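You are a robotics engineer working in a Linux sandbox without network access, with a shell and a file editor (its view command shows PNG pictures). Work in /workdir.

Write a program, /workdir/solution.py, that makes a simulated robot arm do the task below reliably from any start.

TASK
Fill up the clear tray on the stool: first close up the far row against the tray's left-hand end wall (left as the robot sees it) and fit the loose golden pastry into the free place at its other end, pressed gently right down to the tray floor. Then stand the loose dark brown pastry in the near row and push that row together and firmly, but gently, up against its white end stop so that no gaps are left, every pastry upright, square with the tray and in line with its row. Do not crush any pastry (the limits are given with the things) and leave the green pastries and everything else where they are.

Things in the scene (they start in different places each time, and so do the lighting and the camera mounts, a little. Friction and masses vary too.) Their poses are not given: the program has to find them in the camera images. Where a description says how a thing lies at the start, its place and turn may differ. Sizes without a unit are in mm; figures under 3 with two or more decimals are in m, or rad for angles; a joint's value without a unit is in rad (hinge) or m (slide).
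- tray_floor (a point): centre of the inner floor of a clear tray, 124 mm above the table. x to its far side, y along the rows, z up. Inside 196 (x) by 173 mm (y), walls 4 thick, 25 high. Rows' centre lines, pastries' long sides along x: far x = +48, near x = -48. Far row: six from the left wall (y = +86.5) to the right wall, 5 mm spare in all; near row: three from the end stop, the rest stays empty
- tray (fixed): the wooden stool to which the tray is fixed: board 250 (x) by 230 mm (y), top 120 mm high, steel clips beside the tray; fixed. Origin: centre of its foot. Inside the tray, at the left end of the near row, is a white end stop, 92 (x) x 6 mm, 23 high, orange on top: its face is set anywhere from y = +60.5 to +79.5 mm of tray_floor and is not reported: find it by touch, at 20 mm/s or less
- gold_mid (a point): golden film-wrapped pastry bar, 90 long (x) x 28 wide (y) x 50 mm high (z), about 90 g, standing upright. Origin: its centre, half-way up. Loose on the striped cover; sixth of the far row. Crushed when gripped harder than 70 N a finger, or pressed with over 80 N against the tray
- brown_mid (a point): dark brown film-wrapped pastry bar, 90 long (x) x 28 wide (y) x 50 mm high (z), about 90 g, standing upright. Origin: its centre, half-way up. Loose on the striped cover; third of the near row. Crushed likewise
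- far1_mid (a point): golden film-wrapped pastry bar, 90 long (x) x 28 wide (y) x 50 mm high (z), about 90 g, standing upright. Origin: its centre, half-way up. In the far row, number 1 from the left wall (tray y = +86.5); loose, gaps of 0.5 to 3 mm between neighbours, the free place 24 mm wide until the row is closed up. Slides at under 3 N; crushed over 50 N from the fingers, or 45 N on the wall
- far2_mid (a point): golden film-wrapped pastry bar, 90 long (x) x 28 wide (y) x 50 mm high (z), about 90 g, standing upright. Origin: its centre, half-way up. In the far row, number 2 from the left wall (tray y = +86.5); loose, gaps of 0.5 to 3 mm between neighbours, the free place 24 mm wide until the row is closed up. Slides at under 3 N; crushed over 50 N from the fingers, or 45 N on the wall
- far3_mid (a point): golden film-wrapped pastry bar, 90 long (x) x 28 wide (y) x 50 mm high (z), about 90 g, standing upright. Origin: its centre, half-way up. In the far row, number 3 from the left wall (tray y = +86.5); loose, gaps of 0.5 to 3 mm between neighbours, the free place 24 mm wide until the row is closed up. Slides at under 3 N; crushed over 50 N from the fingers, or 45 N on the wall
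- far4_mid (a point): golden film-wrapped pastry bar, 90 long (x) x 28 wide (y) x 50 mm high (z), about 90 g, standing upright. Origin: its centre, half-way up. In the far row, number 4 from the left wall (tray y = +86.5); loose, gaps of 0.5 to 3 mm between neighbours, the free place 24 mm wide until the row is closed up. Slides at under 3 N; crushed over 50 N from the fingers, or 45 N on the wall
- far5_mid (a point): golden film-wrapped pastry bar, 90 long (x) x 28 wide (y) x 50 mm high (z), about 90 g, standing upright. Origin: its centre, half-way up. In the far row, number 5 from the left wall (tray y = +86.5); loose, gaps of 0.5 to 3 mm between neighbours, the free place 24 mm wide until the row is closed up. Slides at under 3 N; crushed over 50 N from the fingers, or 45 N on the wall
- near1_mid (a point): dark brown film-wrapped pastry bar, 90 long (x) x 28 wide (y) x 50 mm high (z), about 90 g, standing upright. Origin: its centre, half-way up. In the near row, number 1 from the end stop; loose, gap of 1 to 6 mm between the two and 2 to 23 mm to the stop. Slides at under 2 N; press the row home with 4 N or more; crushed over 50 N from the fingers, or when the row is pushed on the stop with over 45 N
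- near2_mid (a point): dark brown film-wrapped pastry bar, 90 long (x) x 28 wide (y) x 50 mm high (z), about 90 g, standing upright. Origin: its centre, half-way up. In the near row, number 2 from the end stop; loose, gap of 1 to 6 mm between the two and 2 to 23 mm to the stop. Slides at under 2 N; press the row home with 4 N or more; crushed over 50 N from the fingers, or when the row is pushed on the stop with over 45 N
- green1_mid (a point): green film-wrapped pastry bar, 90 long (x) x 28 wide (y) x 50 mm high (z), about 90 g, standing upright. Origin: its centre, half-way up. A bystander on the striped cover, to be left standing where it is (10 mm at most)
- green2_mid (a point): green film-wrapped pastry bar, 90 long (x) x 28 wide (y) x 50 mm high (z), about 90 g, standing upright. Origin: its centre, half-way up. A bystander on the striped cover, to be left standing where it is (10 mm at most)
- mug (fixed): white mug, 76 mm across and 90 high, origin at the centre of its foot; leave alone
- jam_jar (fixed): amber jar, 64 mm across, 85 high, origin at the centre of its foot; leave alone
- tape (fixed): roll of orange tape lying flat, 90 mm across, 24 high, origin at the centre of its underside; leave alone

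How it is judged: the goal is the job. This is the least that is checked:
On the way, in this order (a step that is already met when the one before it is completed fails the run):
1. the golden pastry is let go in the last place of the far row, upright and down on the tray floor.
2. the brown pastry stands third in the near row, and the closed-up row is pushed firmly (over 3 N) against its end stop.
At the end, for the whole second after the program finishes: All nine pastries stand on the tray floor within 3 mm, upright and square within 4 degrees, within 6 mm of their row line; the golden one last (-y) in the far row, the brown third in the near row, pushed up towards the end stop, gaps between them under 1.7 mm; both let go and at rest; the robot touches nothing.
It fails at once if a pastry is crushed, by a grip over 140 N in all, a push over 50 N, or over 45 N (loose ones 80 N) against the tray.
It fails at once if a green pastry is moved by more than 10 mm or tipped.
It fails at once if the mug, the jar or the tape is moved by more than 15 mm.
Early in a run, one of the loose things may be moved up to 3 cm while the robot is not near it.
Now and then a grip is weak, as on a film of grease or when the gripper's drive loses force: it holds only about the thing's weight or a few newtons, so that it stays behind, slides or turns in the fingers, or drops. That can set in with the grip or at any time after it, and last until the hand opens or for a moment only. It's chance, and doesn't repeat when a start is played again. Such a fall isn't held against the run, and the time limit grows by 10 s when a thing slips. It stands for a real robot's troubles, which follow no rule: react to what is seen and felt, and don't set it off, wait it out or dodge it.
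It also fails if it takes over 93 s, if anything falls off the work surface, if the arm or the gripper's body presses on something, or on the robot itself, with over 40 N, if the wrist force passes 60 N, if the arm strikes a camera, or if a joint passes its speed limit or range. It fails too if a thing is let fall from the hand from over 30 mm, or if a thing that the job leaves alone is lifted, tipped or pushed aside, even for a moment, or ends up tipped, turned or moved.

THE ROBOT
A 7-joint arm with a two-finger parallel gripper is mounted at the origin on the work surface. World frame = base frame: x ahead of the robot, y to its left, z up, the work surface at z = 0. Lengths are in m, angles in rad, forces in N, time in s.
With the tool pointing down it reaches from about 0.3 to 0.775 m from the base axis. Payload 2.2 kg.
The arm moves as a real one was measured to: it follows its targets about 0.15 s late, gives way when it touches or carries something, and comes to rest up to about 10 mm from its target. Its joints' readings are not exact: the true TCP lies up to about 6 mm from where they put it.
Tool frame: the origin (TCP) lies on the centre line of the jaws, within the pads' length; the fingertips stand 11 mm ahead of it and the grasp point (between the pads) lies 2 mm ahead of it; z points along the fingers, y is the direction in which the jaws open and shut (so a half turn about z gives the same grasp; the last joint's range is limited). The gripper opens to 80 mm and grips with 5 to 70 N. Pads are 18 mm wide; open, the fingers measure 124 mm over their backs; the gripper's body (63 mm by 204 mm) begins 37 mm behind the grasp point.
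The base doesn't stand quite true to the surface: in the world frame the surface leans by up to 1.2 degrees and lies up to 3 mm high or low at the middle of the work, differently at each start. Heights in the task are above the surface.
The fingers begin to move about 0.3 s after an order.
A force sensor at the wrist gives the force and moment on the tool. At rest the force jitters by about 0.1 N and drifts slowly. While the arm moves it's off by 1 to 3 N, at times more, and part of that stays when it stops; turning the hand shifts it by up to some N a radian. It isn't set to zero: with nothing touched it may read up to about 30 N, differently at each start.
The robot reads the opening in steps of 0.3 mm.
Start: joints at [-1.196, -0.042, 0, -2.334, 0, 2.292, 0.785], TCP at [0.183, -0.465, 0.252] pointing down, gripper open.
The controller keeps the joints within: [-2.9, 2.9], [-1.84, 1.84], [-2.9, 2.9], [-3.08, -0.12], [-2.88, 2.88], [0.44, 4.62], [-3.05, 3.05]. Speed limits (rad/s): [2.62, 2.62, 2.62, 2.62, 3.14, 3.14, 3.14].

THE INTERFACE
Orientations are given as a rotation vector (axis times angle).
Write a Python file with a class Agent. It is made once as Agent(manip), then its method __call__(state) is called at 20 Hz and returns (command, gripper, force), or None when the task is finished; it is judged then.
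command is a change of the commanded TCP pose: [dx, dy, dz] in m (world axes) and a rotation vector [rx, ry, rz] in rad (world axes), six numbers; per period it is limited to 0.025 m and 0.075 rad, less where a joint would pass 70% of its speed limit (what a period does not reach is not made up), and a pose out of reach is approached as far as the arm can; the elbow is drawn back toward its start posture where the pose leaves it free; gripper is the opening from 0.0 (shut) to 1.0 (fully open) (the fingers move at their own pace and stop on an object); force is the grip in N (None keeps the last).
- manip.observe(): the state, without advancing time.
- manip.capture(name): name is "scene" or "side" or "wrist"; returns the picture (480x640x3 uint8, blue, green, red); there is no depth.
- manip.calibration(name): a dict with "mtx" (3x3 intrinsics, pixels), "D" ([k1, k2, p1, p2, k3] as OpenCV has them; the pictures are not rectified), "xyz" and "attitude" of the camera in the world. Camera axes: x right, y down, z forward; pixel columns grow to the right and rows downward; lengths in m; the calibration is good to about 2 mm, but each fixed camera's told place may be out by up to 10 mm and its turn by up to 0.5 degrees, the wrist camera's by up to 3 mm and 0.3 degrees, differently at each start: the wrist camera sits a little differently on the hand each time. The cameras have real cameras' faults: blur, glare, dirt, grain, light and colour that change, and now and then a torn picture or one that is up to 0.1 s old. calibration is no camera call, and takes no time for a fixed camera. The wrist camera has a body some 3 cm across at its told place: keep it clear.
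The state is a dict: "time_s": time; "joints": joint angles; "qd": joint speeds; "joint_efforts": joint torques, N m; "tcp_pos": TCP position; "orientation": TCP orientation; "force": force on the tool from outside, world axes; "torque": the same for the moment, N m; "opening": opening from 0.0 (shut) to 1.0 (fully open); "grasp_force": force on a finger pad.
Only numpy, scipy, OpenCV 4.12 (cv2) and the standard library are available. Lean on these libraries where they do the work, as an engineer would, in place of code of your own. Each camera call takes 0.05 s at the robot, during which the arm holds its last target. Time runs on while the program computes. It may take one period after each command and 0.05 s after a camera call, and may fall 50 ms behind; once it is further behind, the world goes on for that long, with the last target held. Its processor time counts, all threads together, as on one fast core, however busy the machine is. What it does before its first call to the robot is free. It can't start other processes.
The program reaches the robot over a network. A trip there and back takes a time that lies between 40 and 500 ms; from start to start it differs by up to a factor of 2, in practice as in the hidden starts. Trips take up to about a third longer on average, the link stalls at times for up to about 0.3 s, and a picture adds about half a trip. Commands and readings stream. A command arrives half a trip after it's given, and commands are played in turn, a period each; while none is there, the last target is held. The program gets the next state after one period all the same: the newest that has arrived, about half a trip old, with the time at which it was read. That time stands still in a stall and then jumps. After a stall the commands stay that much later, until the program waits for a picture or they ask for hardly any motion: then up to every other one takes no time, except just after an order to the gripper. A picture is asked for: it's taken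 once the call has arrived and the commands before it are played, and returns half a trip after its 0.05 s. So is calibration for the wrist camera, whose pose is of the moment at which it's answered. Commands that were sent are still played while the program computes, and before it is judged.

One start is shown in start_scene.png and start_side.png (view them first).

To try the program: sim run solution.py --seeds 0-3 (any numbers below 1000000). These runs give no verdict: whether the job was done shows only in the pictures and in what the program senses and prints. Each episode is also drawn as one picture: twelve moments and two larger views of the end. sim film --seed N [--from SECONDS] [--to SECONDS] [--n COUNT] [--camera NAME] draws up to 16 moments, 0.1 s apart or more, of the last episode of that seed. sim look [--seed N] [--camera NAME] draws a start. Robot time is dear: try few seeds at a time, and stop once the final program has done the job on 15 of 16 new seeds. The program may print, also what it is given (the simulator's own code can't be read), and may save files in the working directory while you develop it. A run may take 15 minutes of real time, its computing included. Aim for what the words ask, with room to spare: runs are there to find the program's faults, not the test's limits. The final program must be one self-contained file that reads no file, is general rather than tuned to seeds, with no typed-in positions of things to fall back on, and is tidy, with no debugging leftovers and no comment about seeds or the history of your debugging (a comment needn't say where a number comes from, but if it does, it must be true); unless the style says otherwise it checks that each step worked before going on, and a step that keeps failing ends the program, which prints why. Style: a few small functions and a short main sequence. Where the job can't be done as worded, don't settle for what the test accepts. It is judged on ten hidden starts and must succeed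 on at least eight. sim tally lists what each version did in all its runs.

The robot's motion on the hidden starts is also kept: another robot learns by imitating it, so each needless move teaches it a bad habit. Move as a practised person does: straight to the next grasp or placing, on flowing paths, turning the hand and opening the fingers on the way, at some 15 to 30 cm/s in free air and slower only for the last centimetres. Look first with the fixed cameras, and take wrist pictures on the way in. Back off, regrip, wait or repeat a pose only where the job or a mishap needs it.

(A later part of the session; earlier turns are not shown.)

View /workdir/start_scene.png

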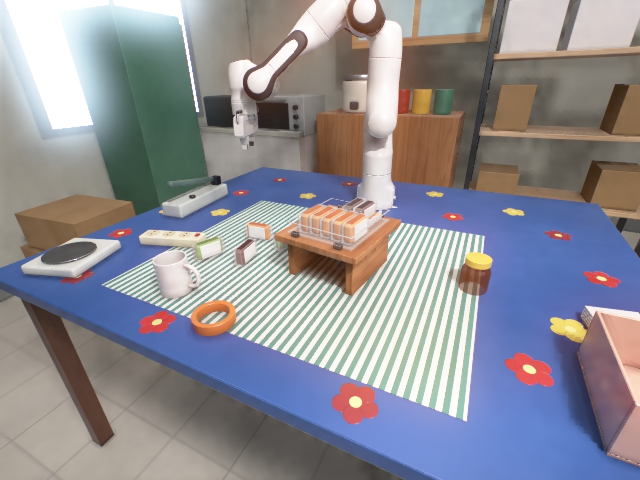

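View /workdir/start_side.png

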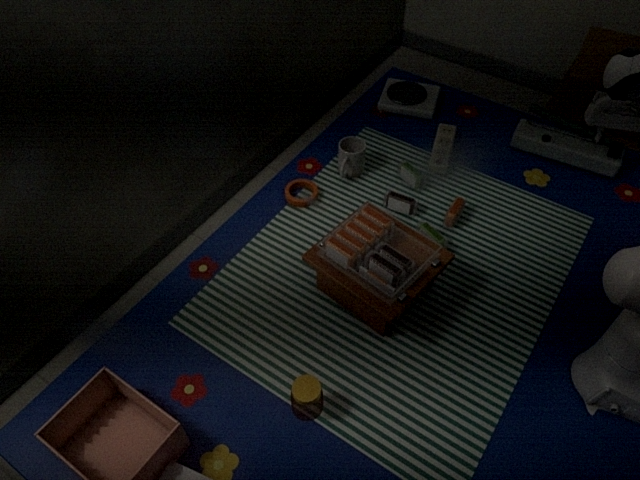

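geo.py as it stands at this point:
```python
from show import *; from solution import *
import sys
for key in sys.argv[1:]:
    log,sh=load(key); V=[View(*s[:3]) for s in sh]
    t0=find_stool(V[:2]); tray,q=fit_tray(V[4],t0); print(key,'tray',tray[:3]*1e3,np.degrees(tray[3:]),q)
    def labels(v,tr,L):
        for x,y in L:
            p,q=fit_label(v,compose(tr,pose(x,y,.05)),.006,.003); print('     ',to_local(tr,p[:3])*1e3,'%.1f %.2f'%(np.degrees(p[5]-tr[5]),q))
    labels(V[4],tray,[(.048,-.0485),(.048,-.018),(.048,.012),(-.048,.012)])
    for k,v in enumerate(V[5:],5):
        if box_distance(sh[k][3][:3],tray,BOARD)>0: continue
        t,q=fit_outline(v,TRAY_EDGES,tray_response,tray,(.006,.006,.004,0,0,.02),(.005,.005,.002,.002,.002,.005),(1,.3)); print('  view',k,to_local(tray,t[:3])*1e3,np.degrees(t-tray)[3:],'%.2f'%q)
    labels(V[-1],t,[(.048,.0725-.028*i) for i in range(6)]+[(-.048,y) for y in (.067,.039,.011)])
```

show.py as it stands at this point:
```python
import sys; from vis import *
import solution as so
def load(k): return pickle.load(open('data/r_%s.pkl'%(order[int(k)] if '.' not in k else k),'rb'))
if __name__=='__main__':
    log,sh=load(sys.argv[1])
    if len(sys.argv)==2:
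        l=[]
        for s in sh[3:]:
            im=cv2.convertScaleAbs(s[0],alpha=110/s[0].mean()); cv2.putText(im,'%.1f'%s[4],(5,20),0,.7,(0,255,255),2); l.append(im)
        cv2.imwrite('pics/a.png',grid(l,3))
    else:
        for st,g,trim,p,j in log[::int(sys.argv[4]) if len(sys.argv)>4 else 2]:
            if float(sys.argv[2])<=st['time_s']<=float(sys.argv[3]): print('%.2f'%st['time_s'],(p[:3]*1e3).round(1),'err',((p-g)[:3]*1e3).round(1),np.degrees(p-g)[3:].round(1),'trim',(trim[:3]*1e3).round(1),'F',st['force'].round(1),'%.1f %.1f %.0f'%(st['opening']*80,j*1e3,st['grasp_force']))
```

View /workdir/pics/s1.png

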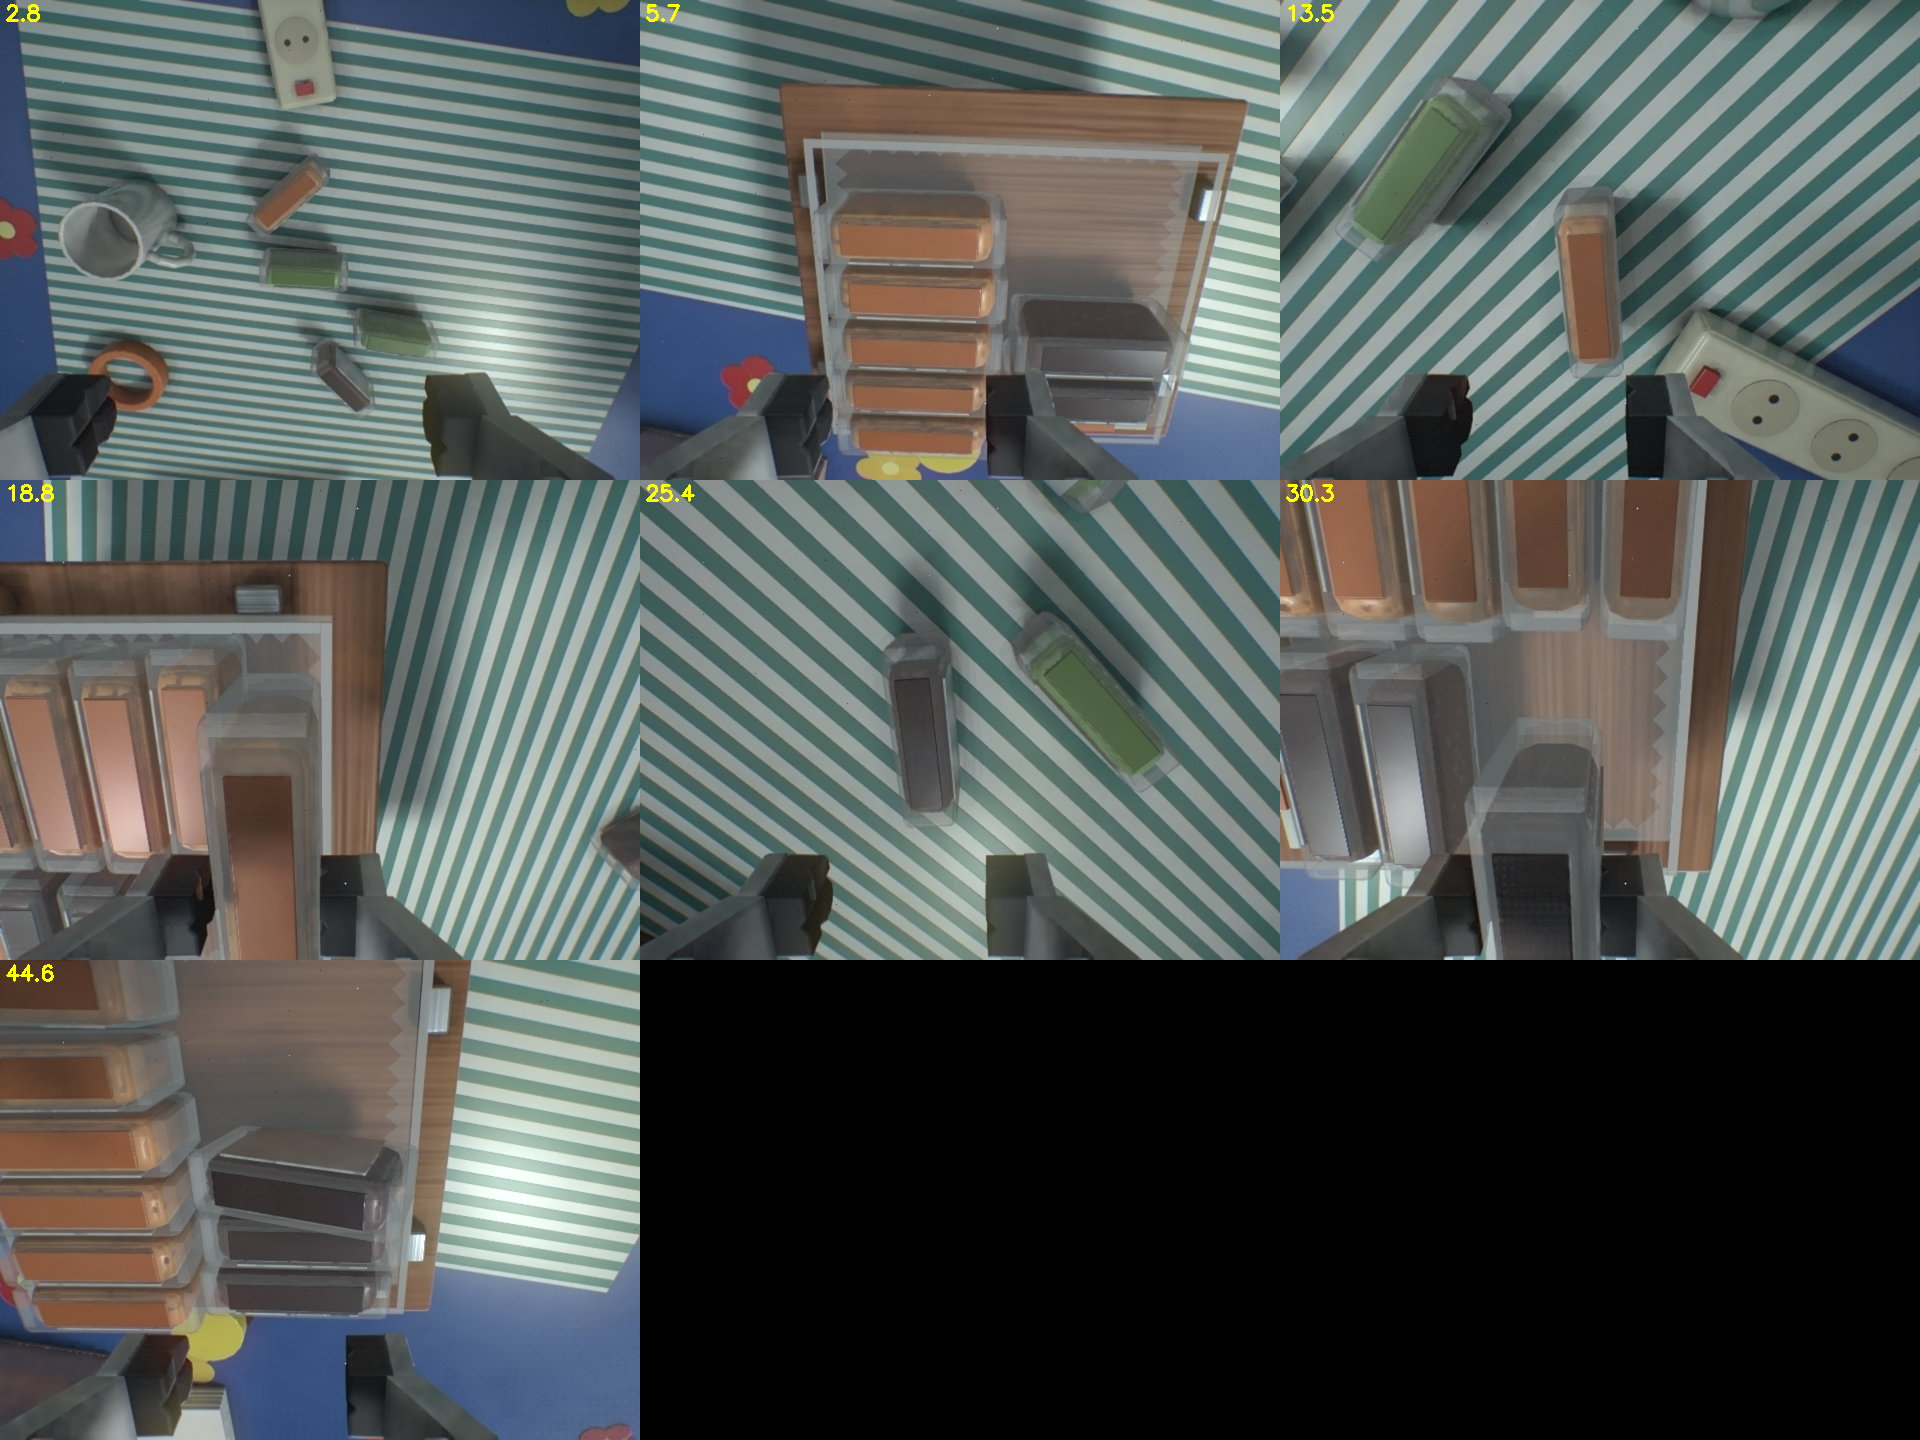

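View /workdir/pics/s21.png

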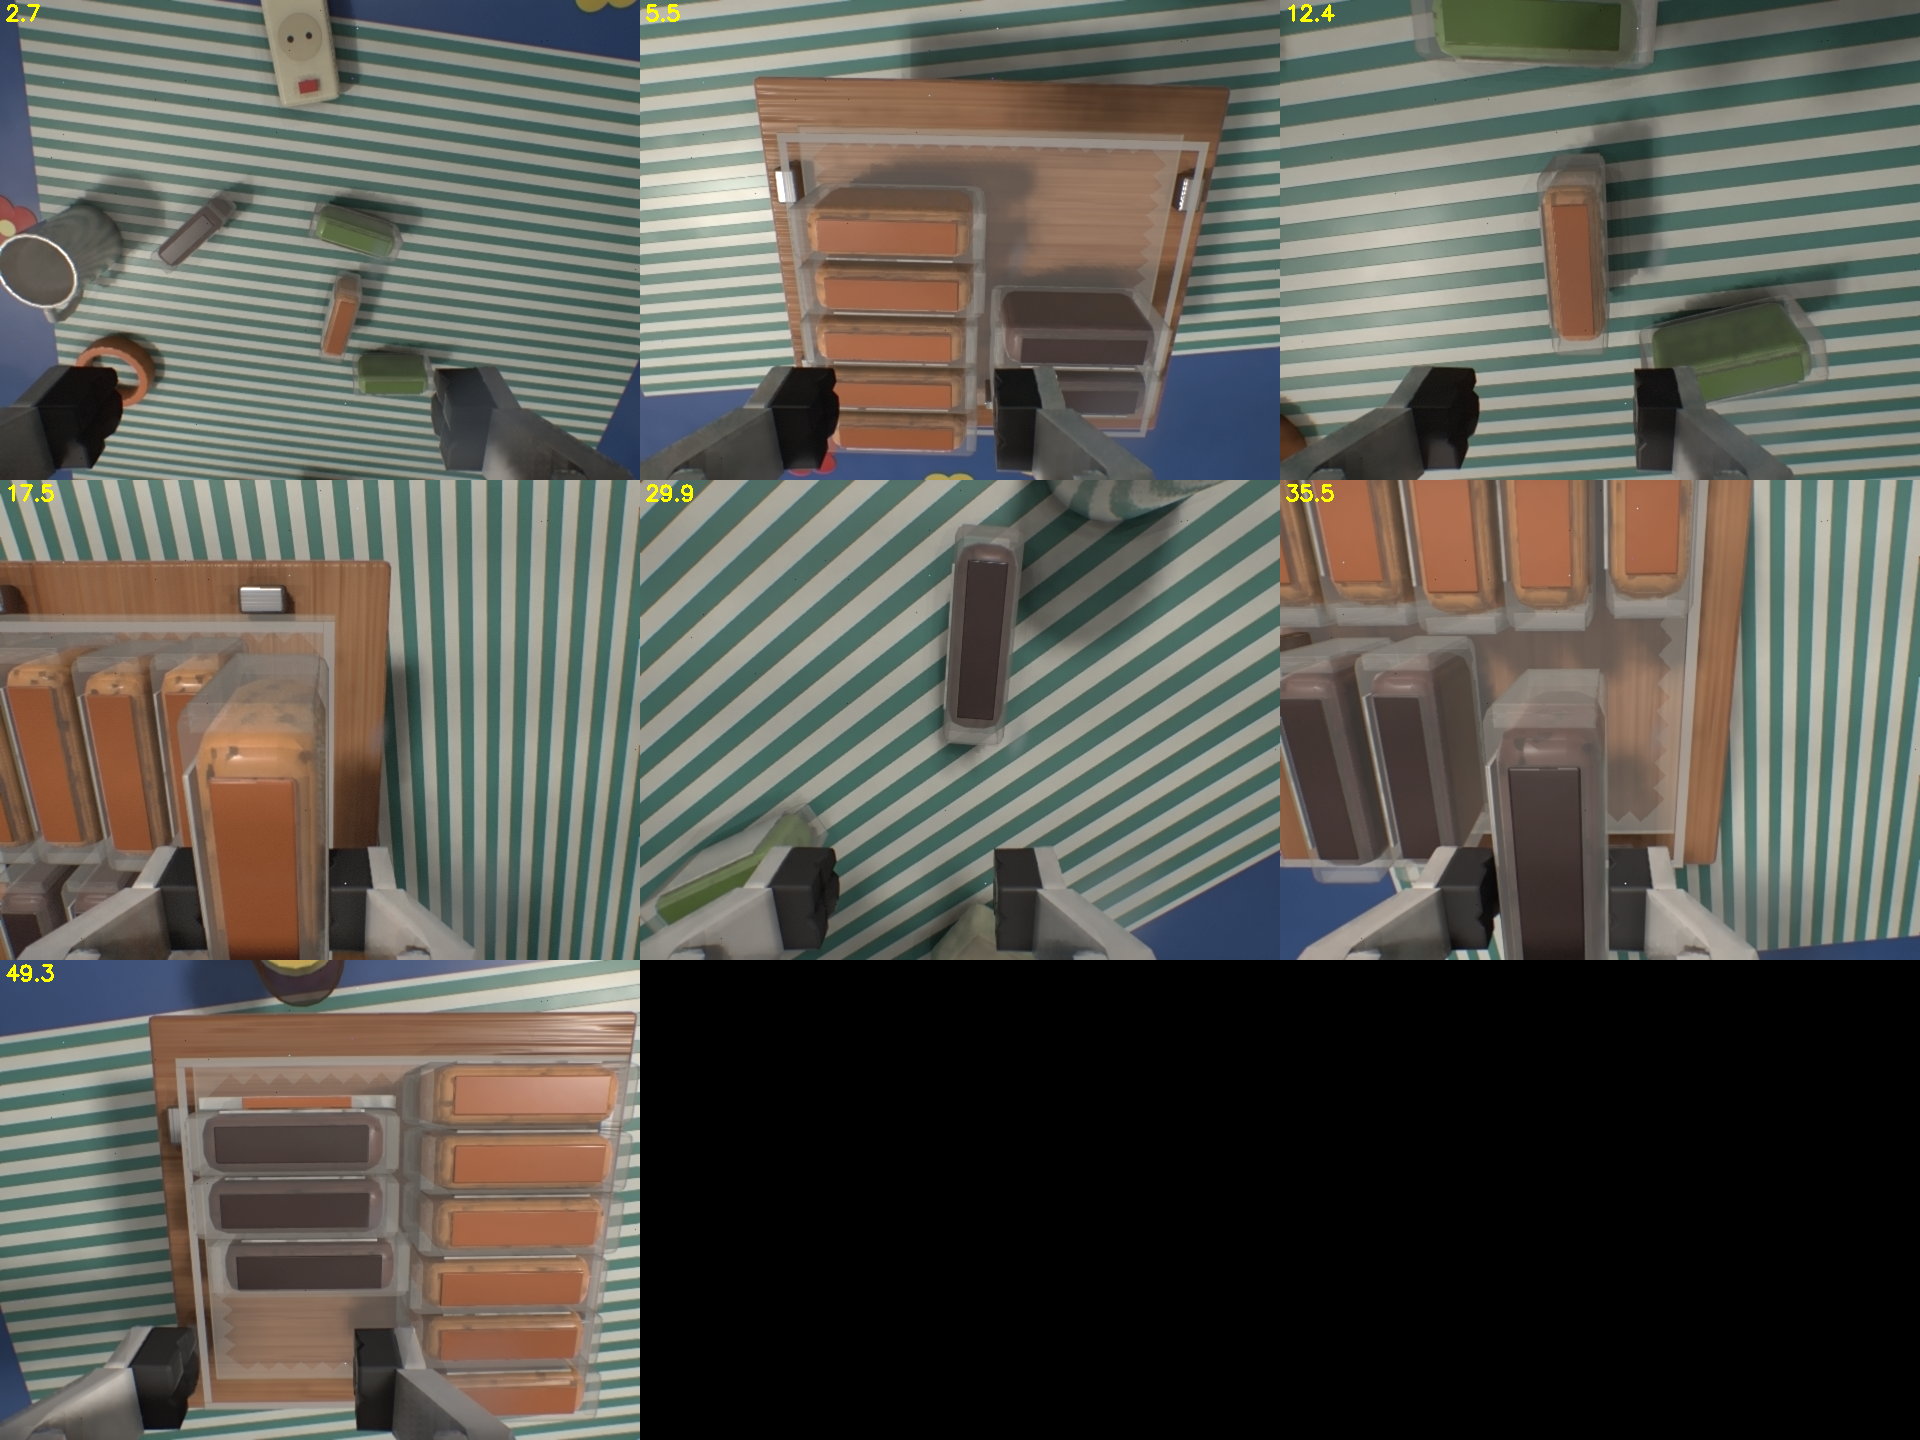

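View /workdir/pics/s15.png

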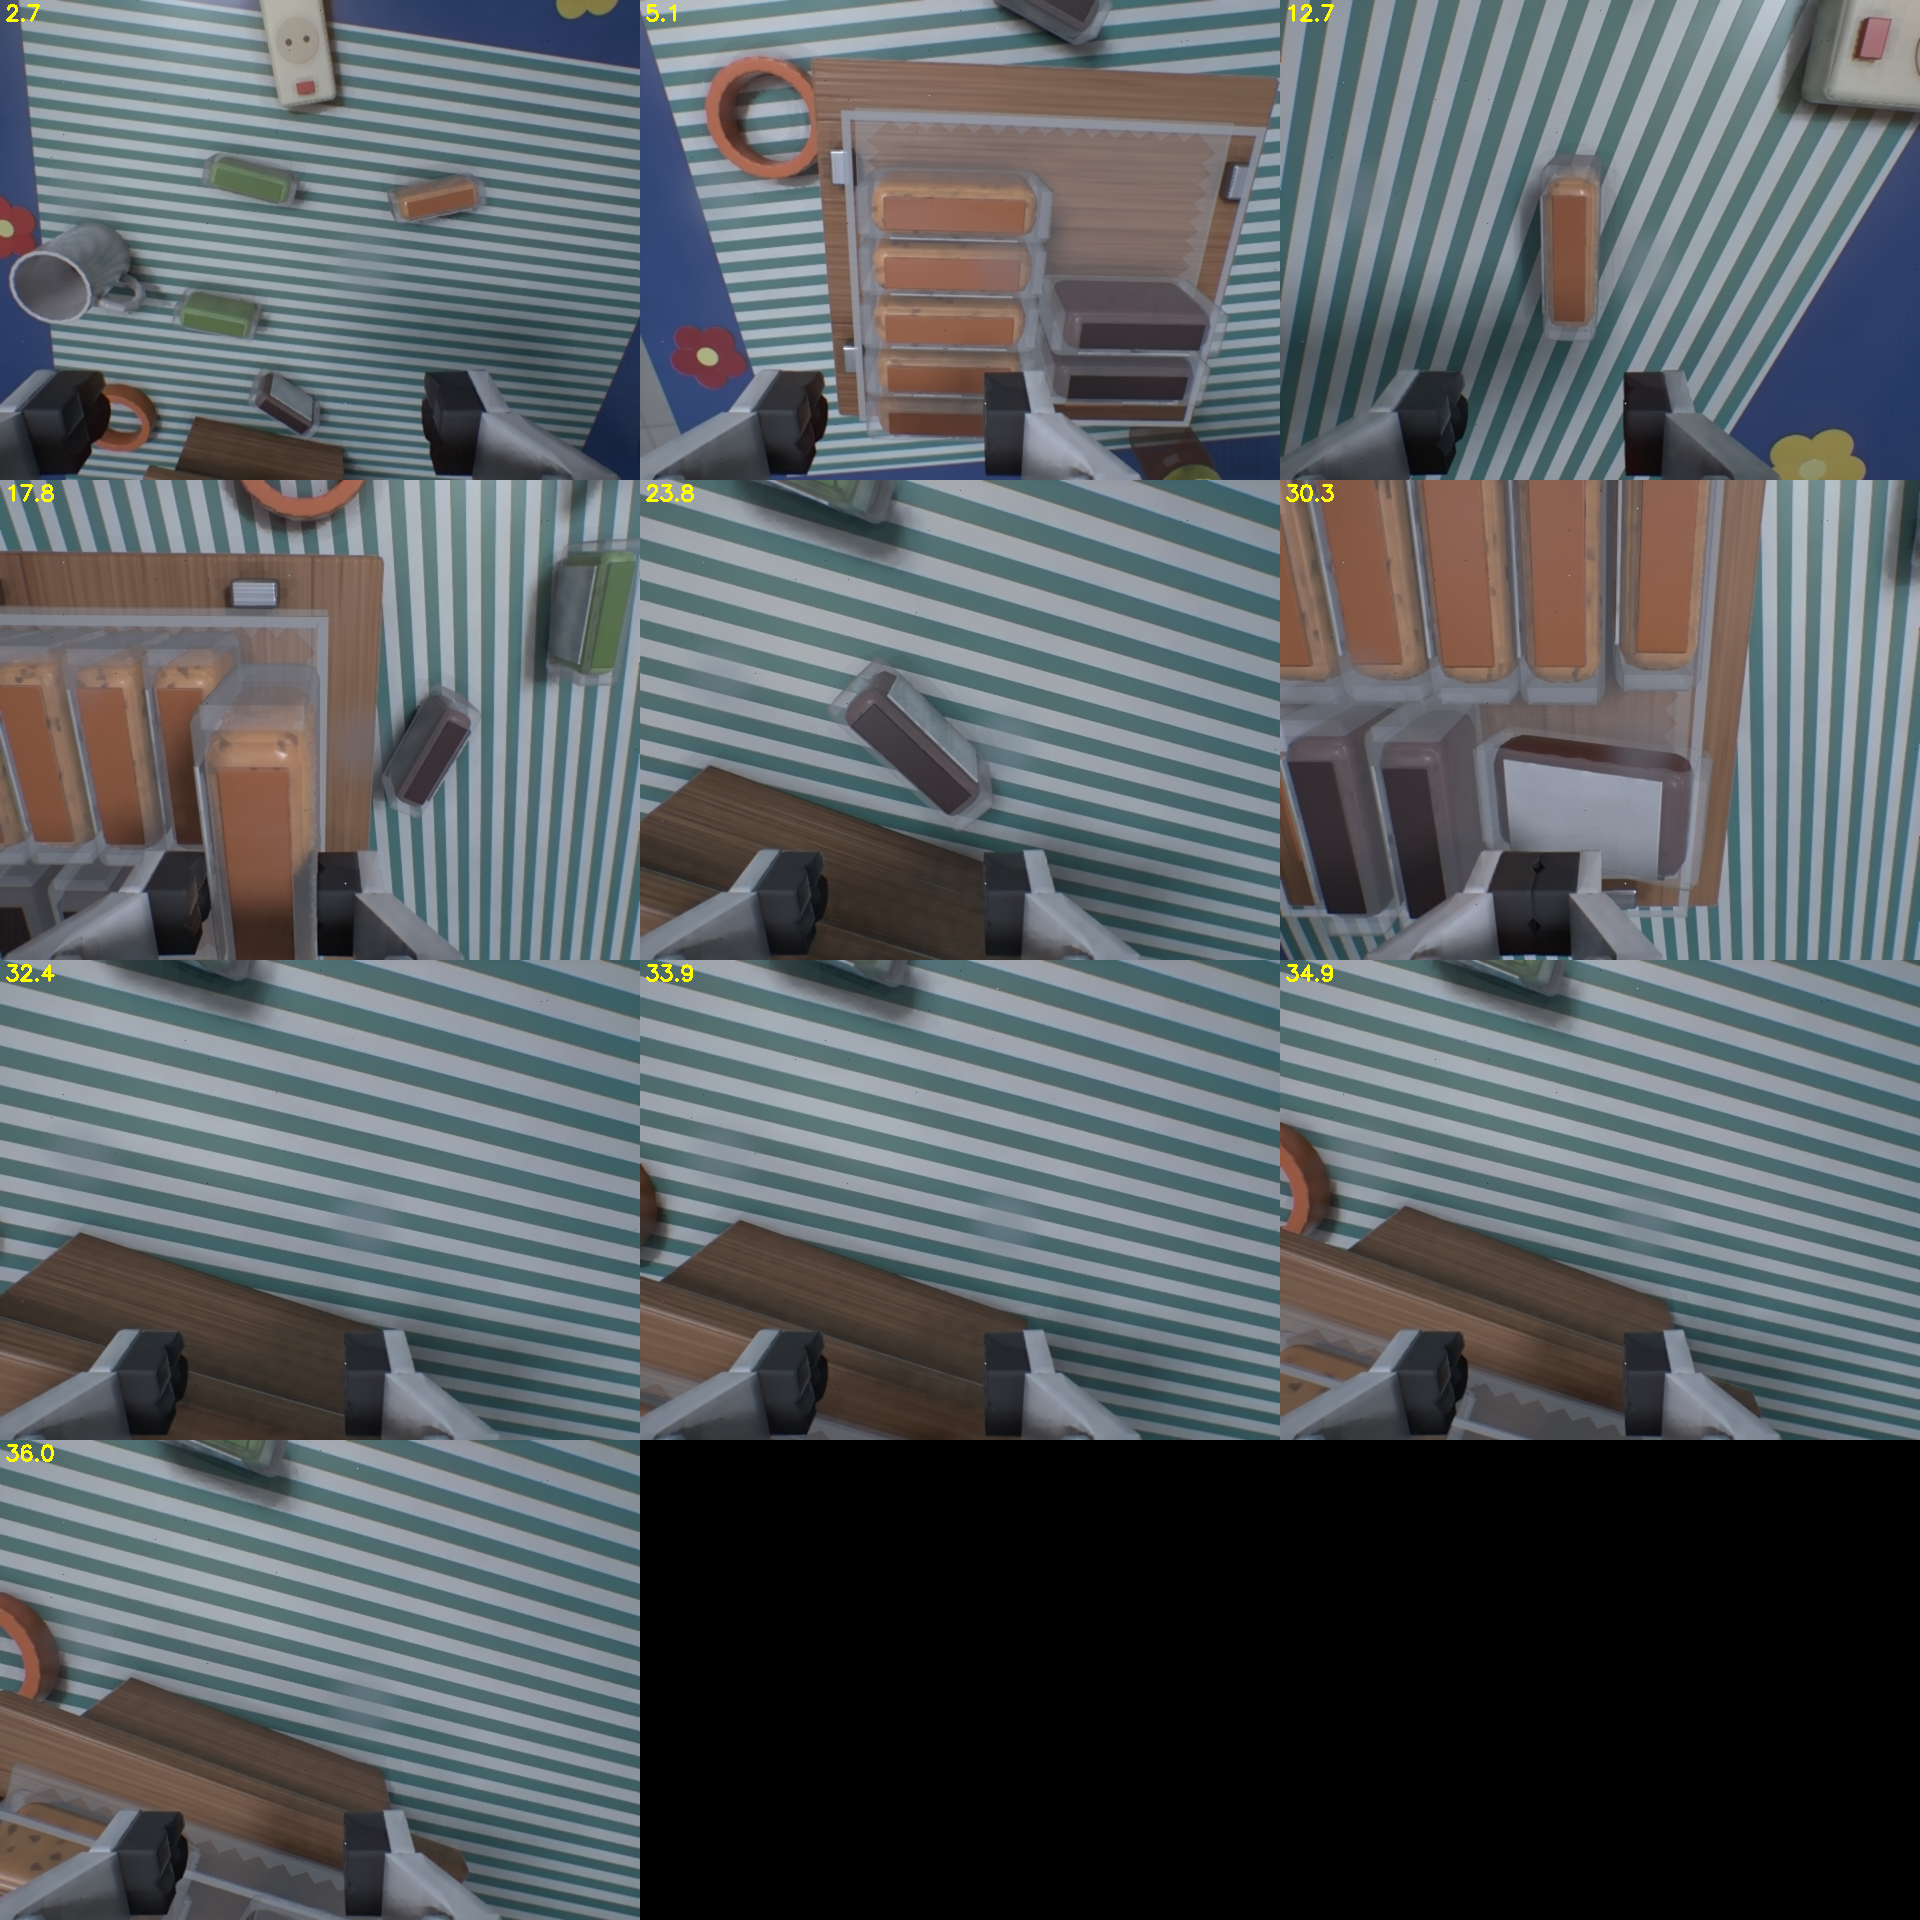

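```bash
cd /workdir; sim film --seed 21 --from 18.6 --to 23.4 --n 12 --camera wrist; sed -i 's/,.006,.003)/,(.006,.006),.003)/' geo.py; python3 geo.py 0 1 21; python3 show.py 0 18 21 2
```

```text
picture: /workdir/pics/part_0_21.png
0 tray [562.58 257.21 129.21] [-0.37 -0.44 -8.39] 0.4054814797860605
      [ 45.82 -49.7   50.67] 0.3 0.39
      [ 49.2  -18.67  51.29] 0.2 0.34
      [49.25 11.72 48.76] 0.5 0.26
      [-48.44  12.63  50.01] 0.5 0.54
  view 6 [-2.56  1.46  4.34] [-0.04 -0.05 -0.07] 0.30
  view 8 [-5.47  1.32 -1.59] [ 0.05 -0.   -0.09] 0.23
  view 9 [-4.68 -0.5  -2.42] [ 0.03  0.03 -0.26] 0.36
      [54.76 73.34 48.48] 0.2 0.37
      [50.11 45.11 52.02] 0.4 0.43
      [52.09 16.29 51.52] 0.5 0.39
      [ 52.32 -12.46  50.03] 0.2 0.46
      [ 42.   -45.49  50.01] -8.6 0.00
      [ 42.   -73.49  50.01] -8.6 0.00
      [-47.05  64.31  56.54] 0.2 0.66
      [-46.4   34.19  48.34] 0.7 0.59
      [-43.43   7.71  54.75] 1.1 0.61
1 tray [512.3  276.19 126.37] [-0.07 -0.11 10.27] 0.4160244553177445
      [ 49.78 -49.34  50.26] 0.2 0.39
      [ 47.41 -18.55  50.44] -0.4 0.37
      [47.96 12.61 49.97] -0.1 0.38
      [-49.04   7.06  49.95] -0.9 0.39
  view 6 [-0.88  1.47  4.53] [-0.03 -0.07 -0.11] 0.37
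  view 8 [7.29 1.77 2.  ] [-0.06  0.01 -0.08] 0.21
  view 9 [-0.74  3.15  2.22] [ 0.02  0.03 -0.15] 0.36
      [47.75 71.59 49.19] -0.1 0.32
      [49.9  44.11 47.28] -0.2 0.37
      [49.84 15.47 46.29] 0.1 0.43
      [ 48.4  -13.28  48.33] 0.3 0.51
      [ 52.52 -41.45  47.81] 0.6 0.61
      [ 49.16 -73.4   49.9 ] -1.1 0.49
      [-46.64  60.53  48.39] -4.4 0.36
      [-49.96  32.25  48.87] -5.2 0.40
      [-45.19   9.04  48.42] -10.9 0.52
21 tray [492.03 250.85 127.24] [-0.42 -0.19 -7.13] 0.3964977945600237
      [ 48.23 -48.47  52.08] -0.5 0.41
      [ 48.24 -18.45  49.73] -0.5 0.42
      [50.28 10.94 51.07] 1.0 0.36
      [-48.22  11.92  49.77] -0.2 0.65
  view 6 [-0.17 -0.09  3.04] [-0.02 -0.04  0.13] 0.32
  view 8 [6.87 1.81 2.87] [-0.08 -0.    0.06] 0.21
  view 9 [0.35 0.35 0.63] [ 0.02 -0.03  0.18] 0.43
      [50.21 73.62 47.9 ] -1.2 0.45
      [50.9  45.75 50.62] 0.1 0.43
      [51.84 17.33 49.52] 0.2 0.41
      [ 48.48 -10.51  50.67] 0.0 0.42
      [ 42.01 -45.51  49.98] -8.6 0.00
      [ 42.01 -73.51  49.98] -8.6 0.00
      [-48.82  59.29  48.94] -0.1 0.34
      [-48.41  32.22  51.39] -1.8 0.30
      [-42.82   4.54  52.05] -0.3 0.31
18.04 [599.  181.7 209.2] err [ 1.1 -0.7 12. ] [-0.3 -0.   0. ] trim [2.2 0.1 3.2] F [  2.8  12.1 -23. ] 27.6 0.0 30
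18.14 [599.  181.7 204.3] err [ 1.1 -0.7  9.5] [-0.3 -0.1  0. ] trim [2.  0.2 3.2] F [  2.2  12.  -23.1] 27.6 0.0 30
18.24 [598.9 181.5 199.3] err [ 1.  -0.9  5.2] [-0.4 -0.1  0. ] trim [1.9 0.4 3.2] F [  2.3  11.5 -23.8] 27.6 0.0 30
18.34 [598.6 181.2 195.4] err [ 0.7 -1.8  1.4] [-0.4 -0.   0. ] trim [1.7 0.5 3.2] F [  2.8  11.9 -23.2] 27.6 0.0 30
18.44 [598.4 181.1 193.3] err [ 0.2 -3.1 -0.7] [-0.5 -0.   0. ] trim [1.5 0.5 3.3] F [  2.7  12.1 -23.3] 27.6 0.0 30
18.54 [598.3 181.2 193. ] err [-0.  -4.2 -1. ] [-0.5 -0.   0.1] trim [1.4 0.5 3.5] F [  3.   11.8 -22.6] 27.6 0.0 30
18.64 [598.3 181.2 193. ] err [-0.2 -5.3 -1. ] [-0.6 -0.1  0.1] trim [1.3 0.5 3.7] F [  2.2  10.9 -21.8] 27.6 0.0 31
18.74 [598.4 181.8 193.2] err [-0.3 -5.9 -0.8] [-0.6 -0.1  0.1] trim [1.2 0.6 3.9] F [  2.8  11.6 -22.9] 27.6 0.0 30
18.84 [598.4 183.6 193.7] err [-0.5 -5.3 -0.2] [-0.6 -0.2  0.3] trim [1.1 0.6 4. ] F [  2.6  12.4 -23.4] 27.6 0.0 30
18.94 [598.4 184.9 194.2] err [-0.6 -5.2  0.2] [-0.6 -0.3  0.4] trim [1.1 0.6 3.9] F [  2.6  10.4 -23.3] 27.6 0.0 30
19.04 [598.5 185.  194.2] err [-0.7 -6.3  0.3] [-0.6 -0.3  0.4] trim [1.1 0.6 3.9] F [  2.4  10.1 -23.4] 27.6 0.0 30
19.14 [598.4 185.1 194.2] err [ 0.2 -0.   0.2] [-0.6 -0.2  0.3] trim [1.  0.6 3.9] F [  2.4   9.7 -23.3] 27.6 34.0 30
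19.24 [598.4 185.2 194.2] err [0.2 0.1 0.2] [-0.5 -0.2  0.2] trim [1.  0.6 3.8] F [  2.3   9.1 -23.3] 27.6 34.0 30
19.34 [598.6 184.7 194.2] err [ 0.3 -0.4  0.2] [-0.4 -0.1 -0. ] trim [0.9 0.6 3.8] F [  2.9  12.  -23.5] 27.6 34.0 30
19.44 [598.8 184.  194.2] err [ 0.5 -1.1  0.2] [-0.3 -0.1 -0.2] trim [0.9 0.8 3.7] F [  2.8  12.1 -23.3] 27.6 34.0 30
19.54 [598.8 183.7 194.1] err [ 0.5 -1.3  0.2] [-0.1  0.  -0.3] trim [0.8 1.1 3.7] F [  3.   11.9 -22.4] 30.3 34.0 0
19.64 [598.7 184.  194.1] err [ 0.4 -1.1  0.1] [-0.   0.1 -0.3] trim [0.7 1.3 3.7] F [  2.9  12.3 -22.5] 33.6 0.0 0
19.74 [598.6 184.4 194.1] err [ 0.3 -0.7  0.1] [ 0.   0.1 -0.2] trim [0.6 1.5 3.7] F [  2.8  12.  -22.5] 33.9 0.0 0
19.84 [598.4 184.8 194.1] err [ 0.2 -0.3  0.1] [ 0.   0.1 -0.2] trim [0.6 1.5 3.6] F [  2.9  12.  -22.6] 33.9 0.0 0
19.94 [598.4 185.  194.1] err [ 0.1 -0.1  0.1] [ 0.   0.1 -0.1] trim [0.5 1.5 3.6] F [  2.9  12.1 -22.5] 33.9 0.0 0
20.04 [598.3 185.1 194.1] err [0.  0.  0.1] [ 0.   0.1 -0.1] trim [0.5 1.5 3.6] F [  2.8  12.1 -22.4] 27.0 0.0 0
20.14 [598.3 185.2 194. ] err [0.  0.1 0. ] [ 0.   0.1 -0.1] trim [0.5 1.5 3.6] F [  2.8  11.9 -22.4] 17.5 0.0 0
20.24 [598.3 185.1 194. ] err [ 0.  0. -0.] [-0.   0.1 -0. ] trim [0.5 1.5 3.6] F [  2.9  12.1 -22.4] 7.7 0.0 0
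20.34 [598.3 185.1 194. ] err [0.  0.  0.8] [-0.   0.1 -0. ] trim [0.5 1.5 3.6] F [  3.   12.  -22.4] 1.2 0.0 0
20.44 [598.3 185.1 194. ] err [0.  0.1 2.4] [-0.   0.1  0. ] trim [0.5 1.5 3.6] F [  3.   12.2 -22.5] 0.6 0.0 0
20.54 [598.3 185.1 193.9] err [-0.   0.   3.9] [-0.   0.1  0. ] trim [0.5 1.5 3.6] F [  2.9  12.  -22.4] 0.6 0.0 0
20.64 [598.3 185.1 193.9] err [-0.   0.   5.5] [-0.   0.1  0. ] trim [0.5 1.5 3.6] F [  3.   11.9 -22.4] 0.6 0.0 0
20.74 [598.9 185.3 193.3] err [0.5 0.2 6.5] [ 0.1 -0.1  0. ] trim [0.4 1.5 3.6] F [  2.7  12.1 -22.6] 0.6 0.0 0
20.84 [599.1 185.4 192.5] err [0.8 0.3 5.7] [ 0.2 -0.2  0. ] trim [0.3 1.4 3.6] F [  0.7  11.2 -17.3] 0.6 0.0 3
20.94 [599.1 185.3 192.4] err [ 0.8  0.3 -0.1] [ 0.2 -0.2  0.1] trim [0.1 1.4 3.6] F [  0.3  11.1 -15.5] 0.6 40.0 4
```

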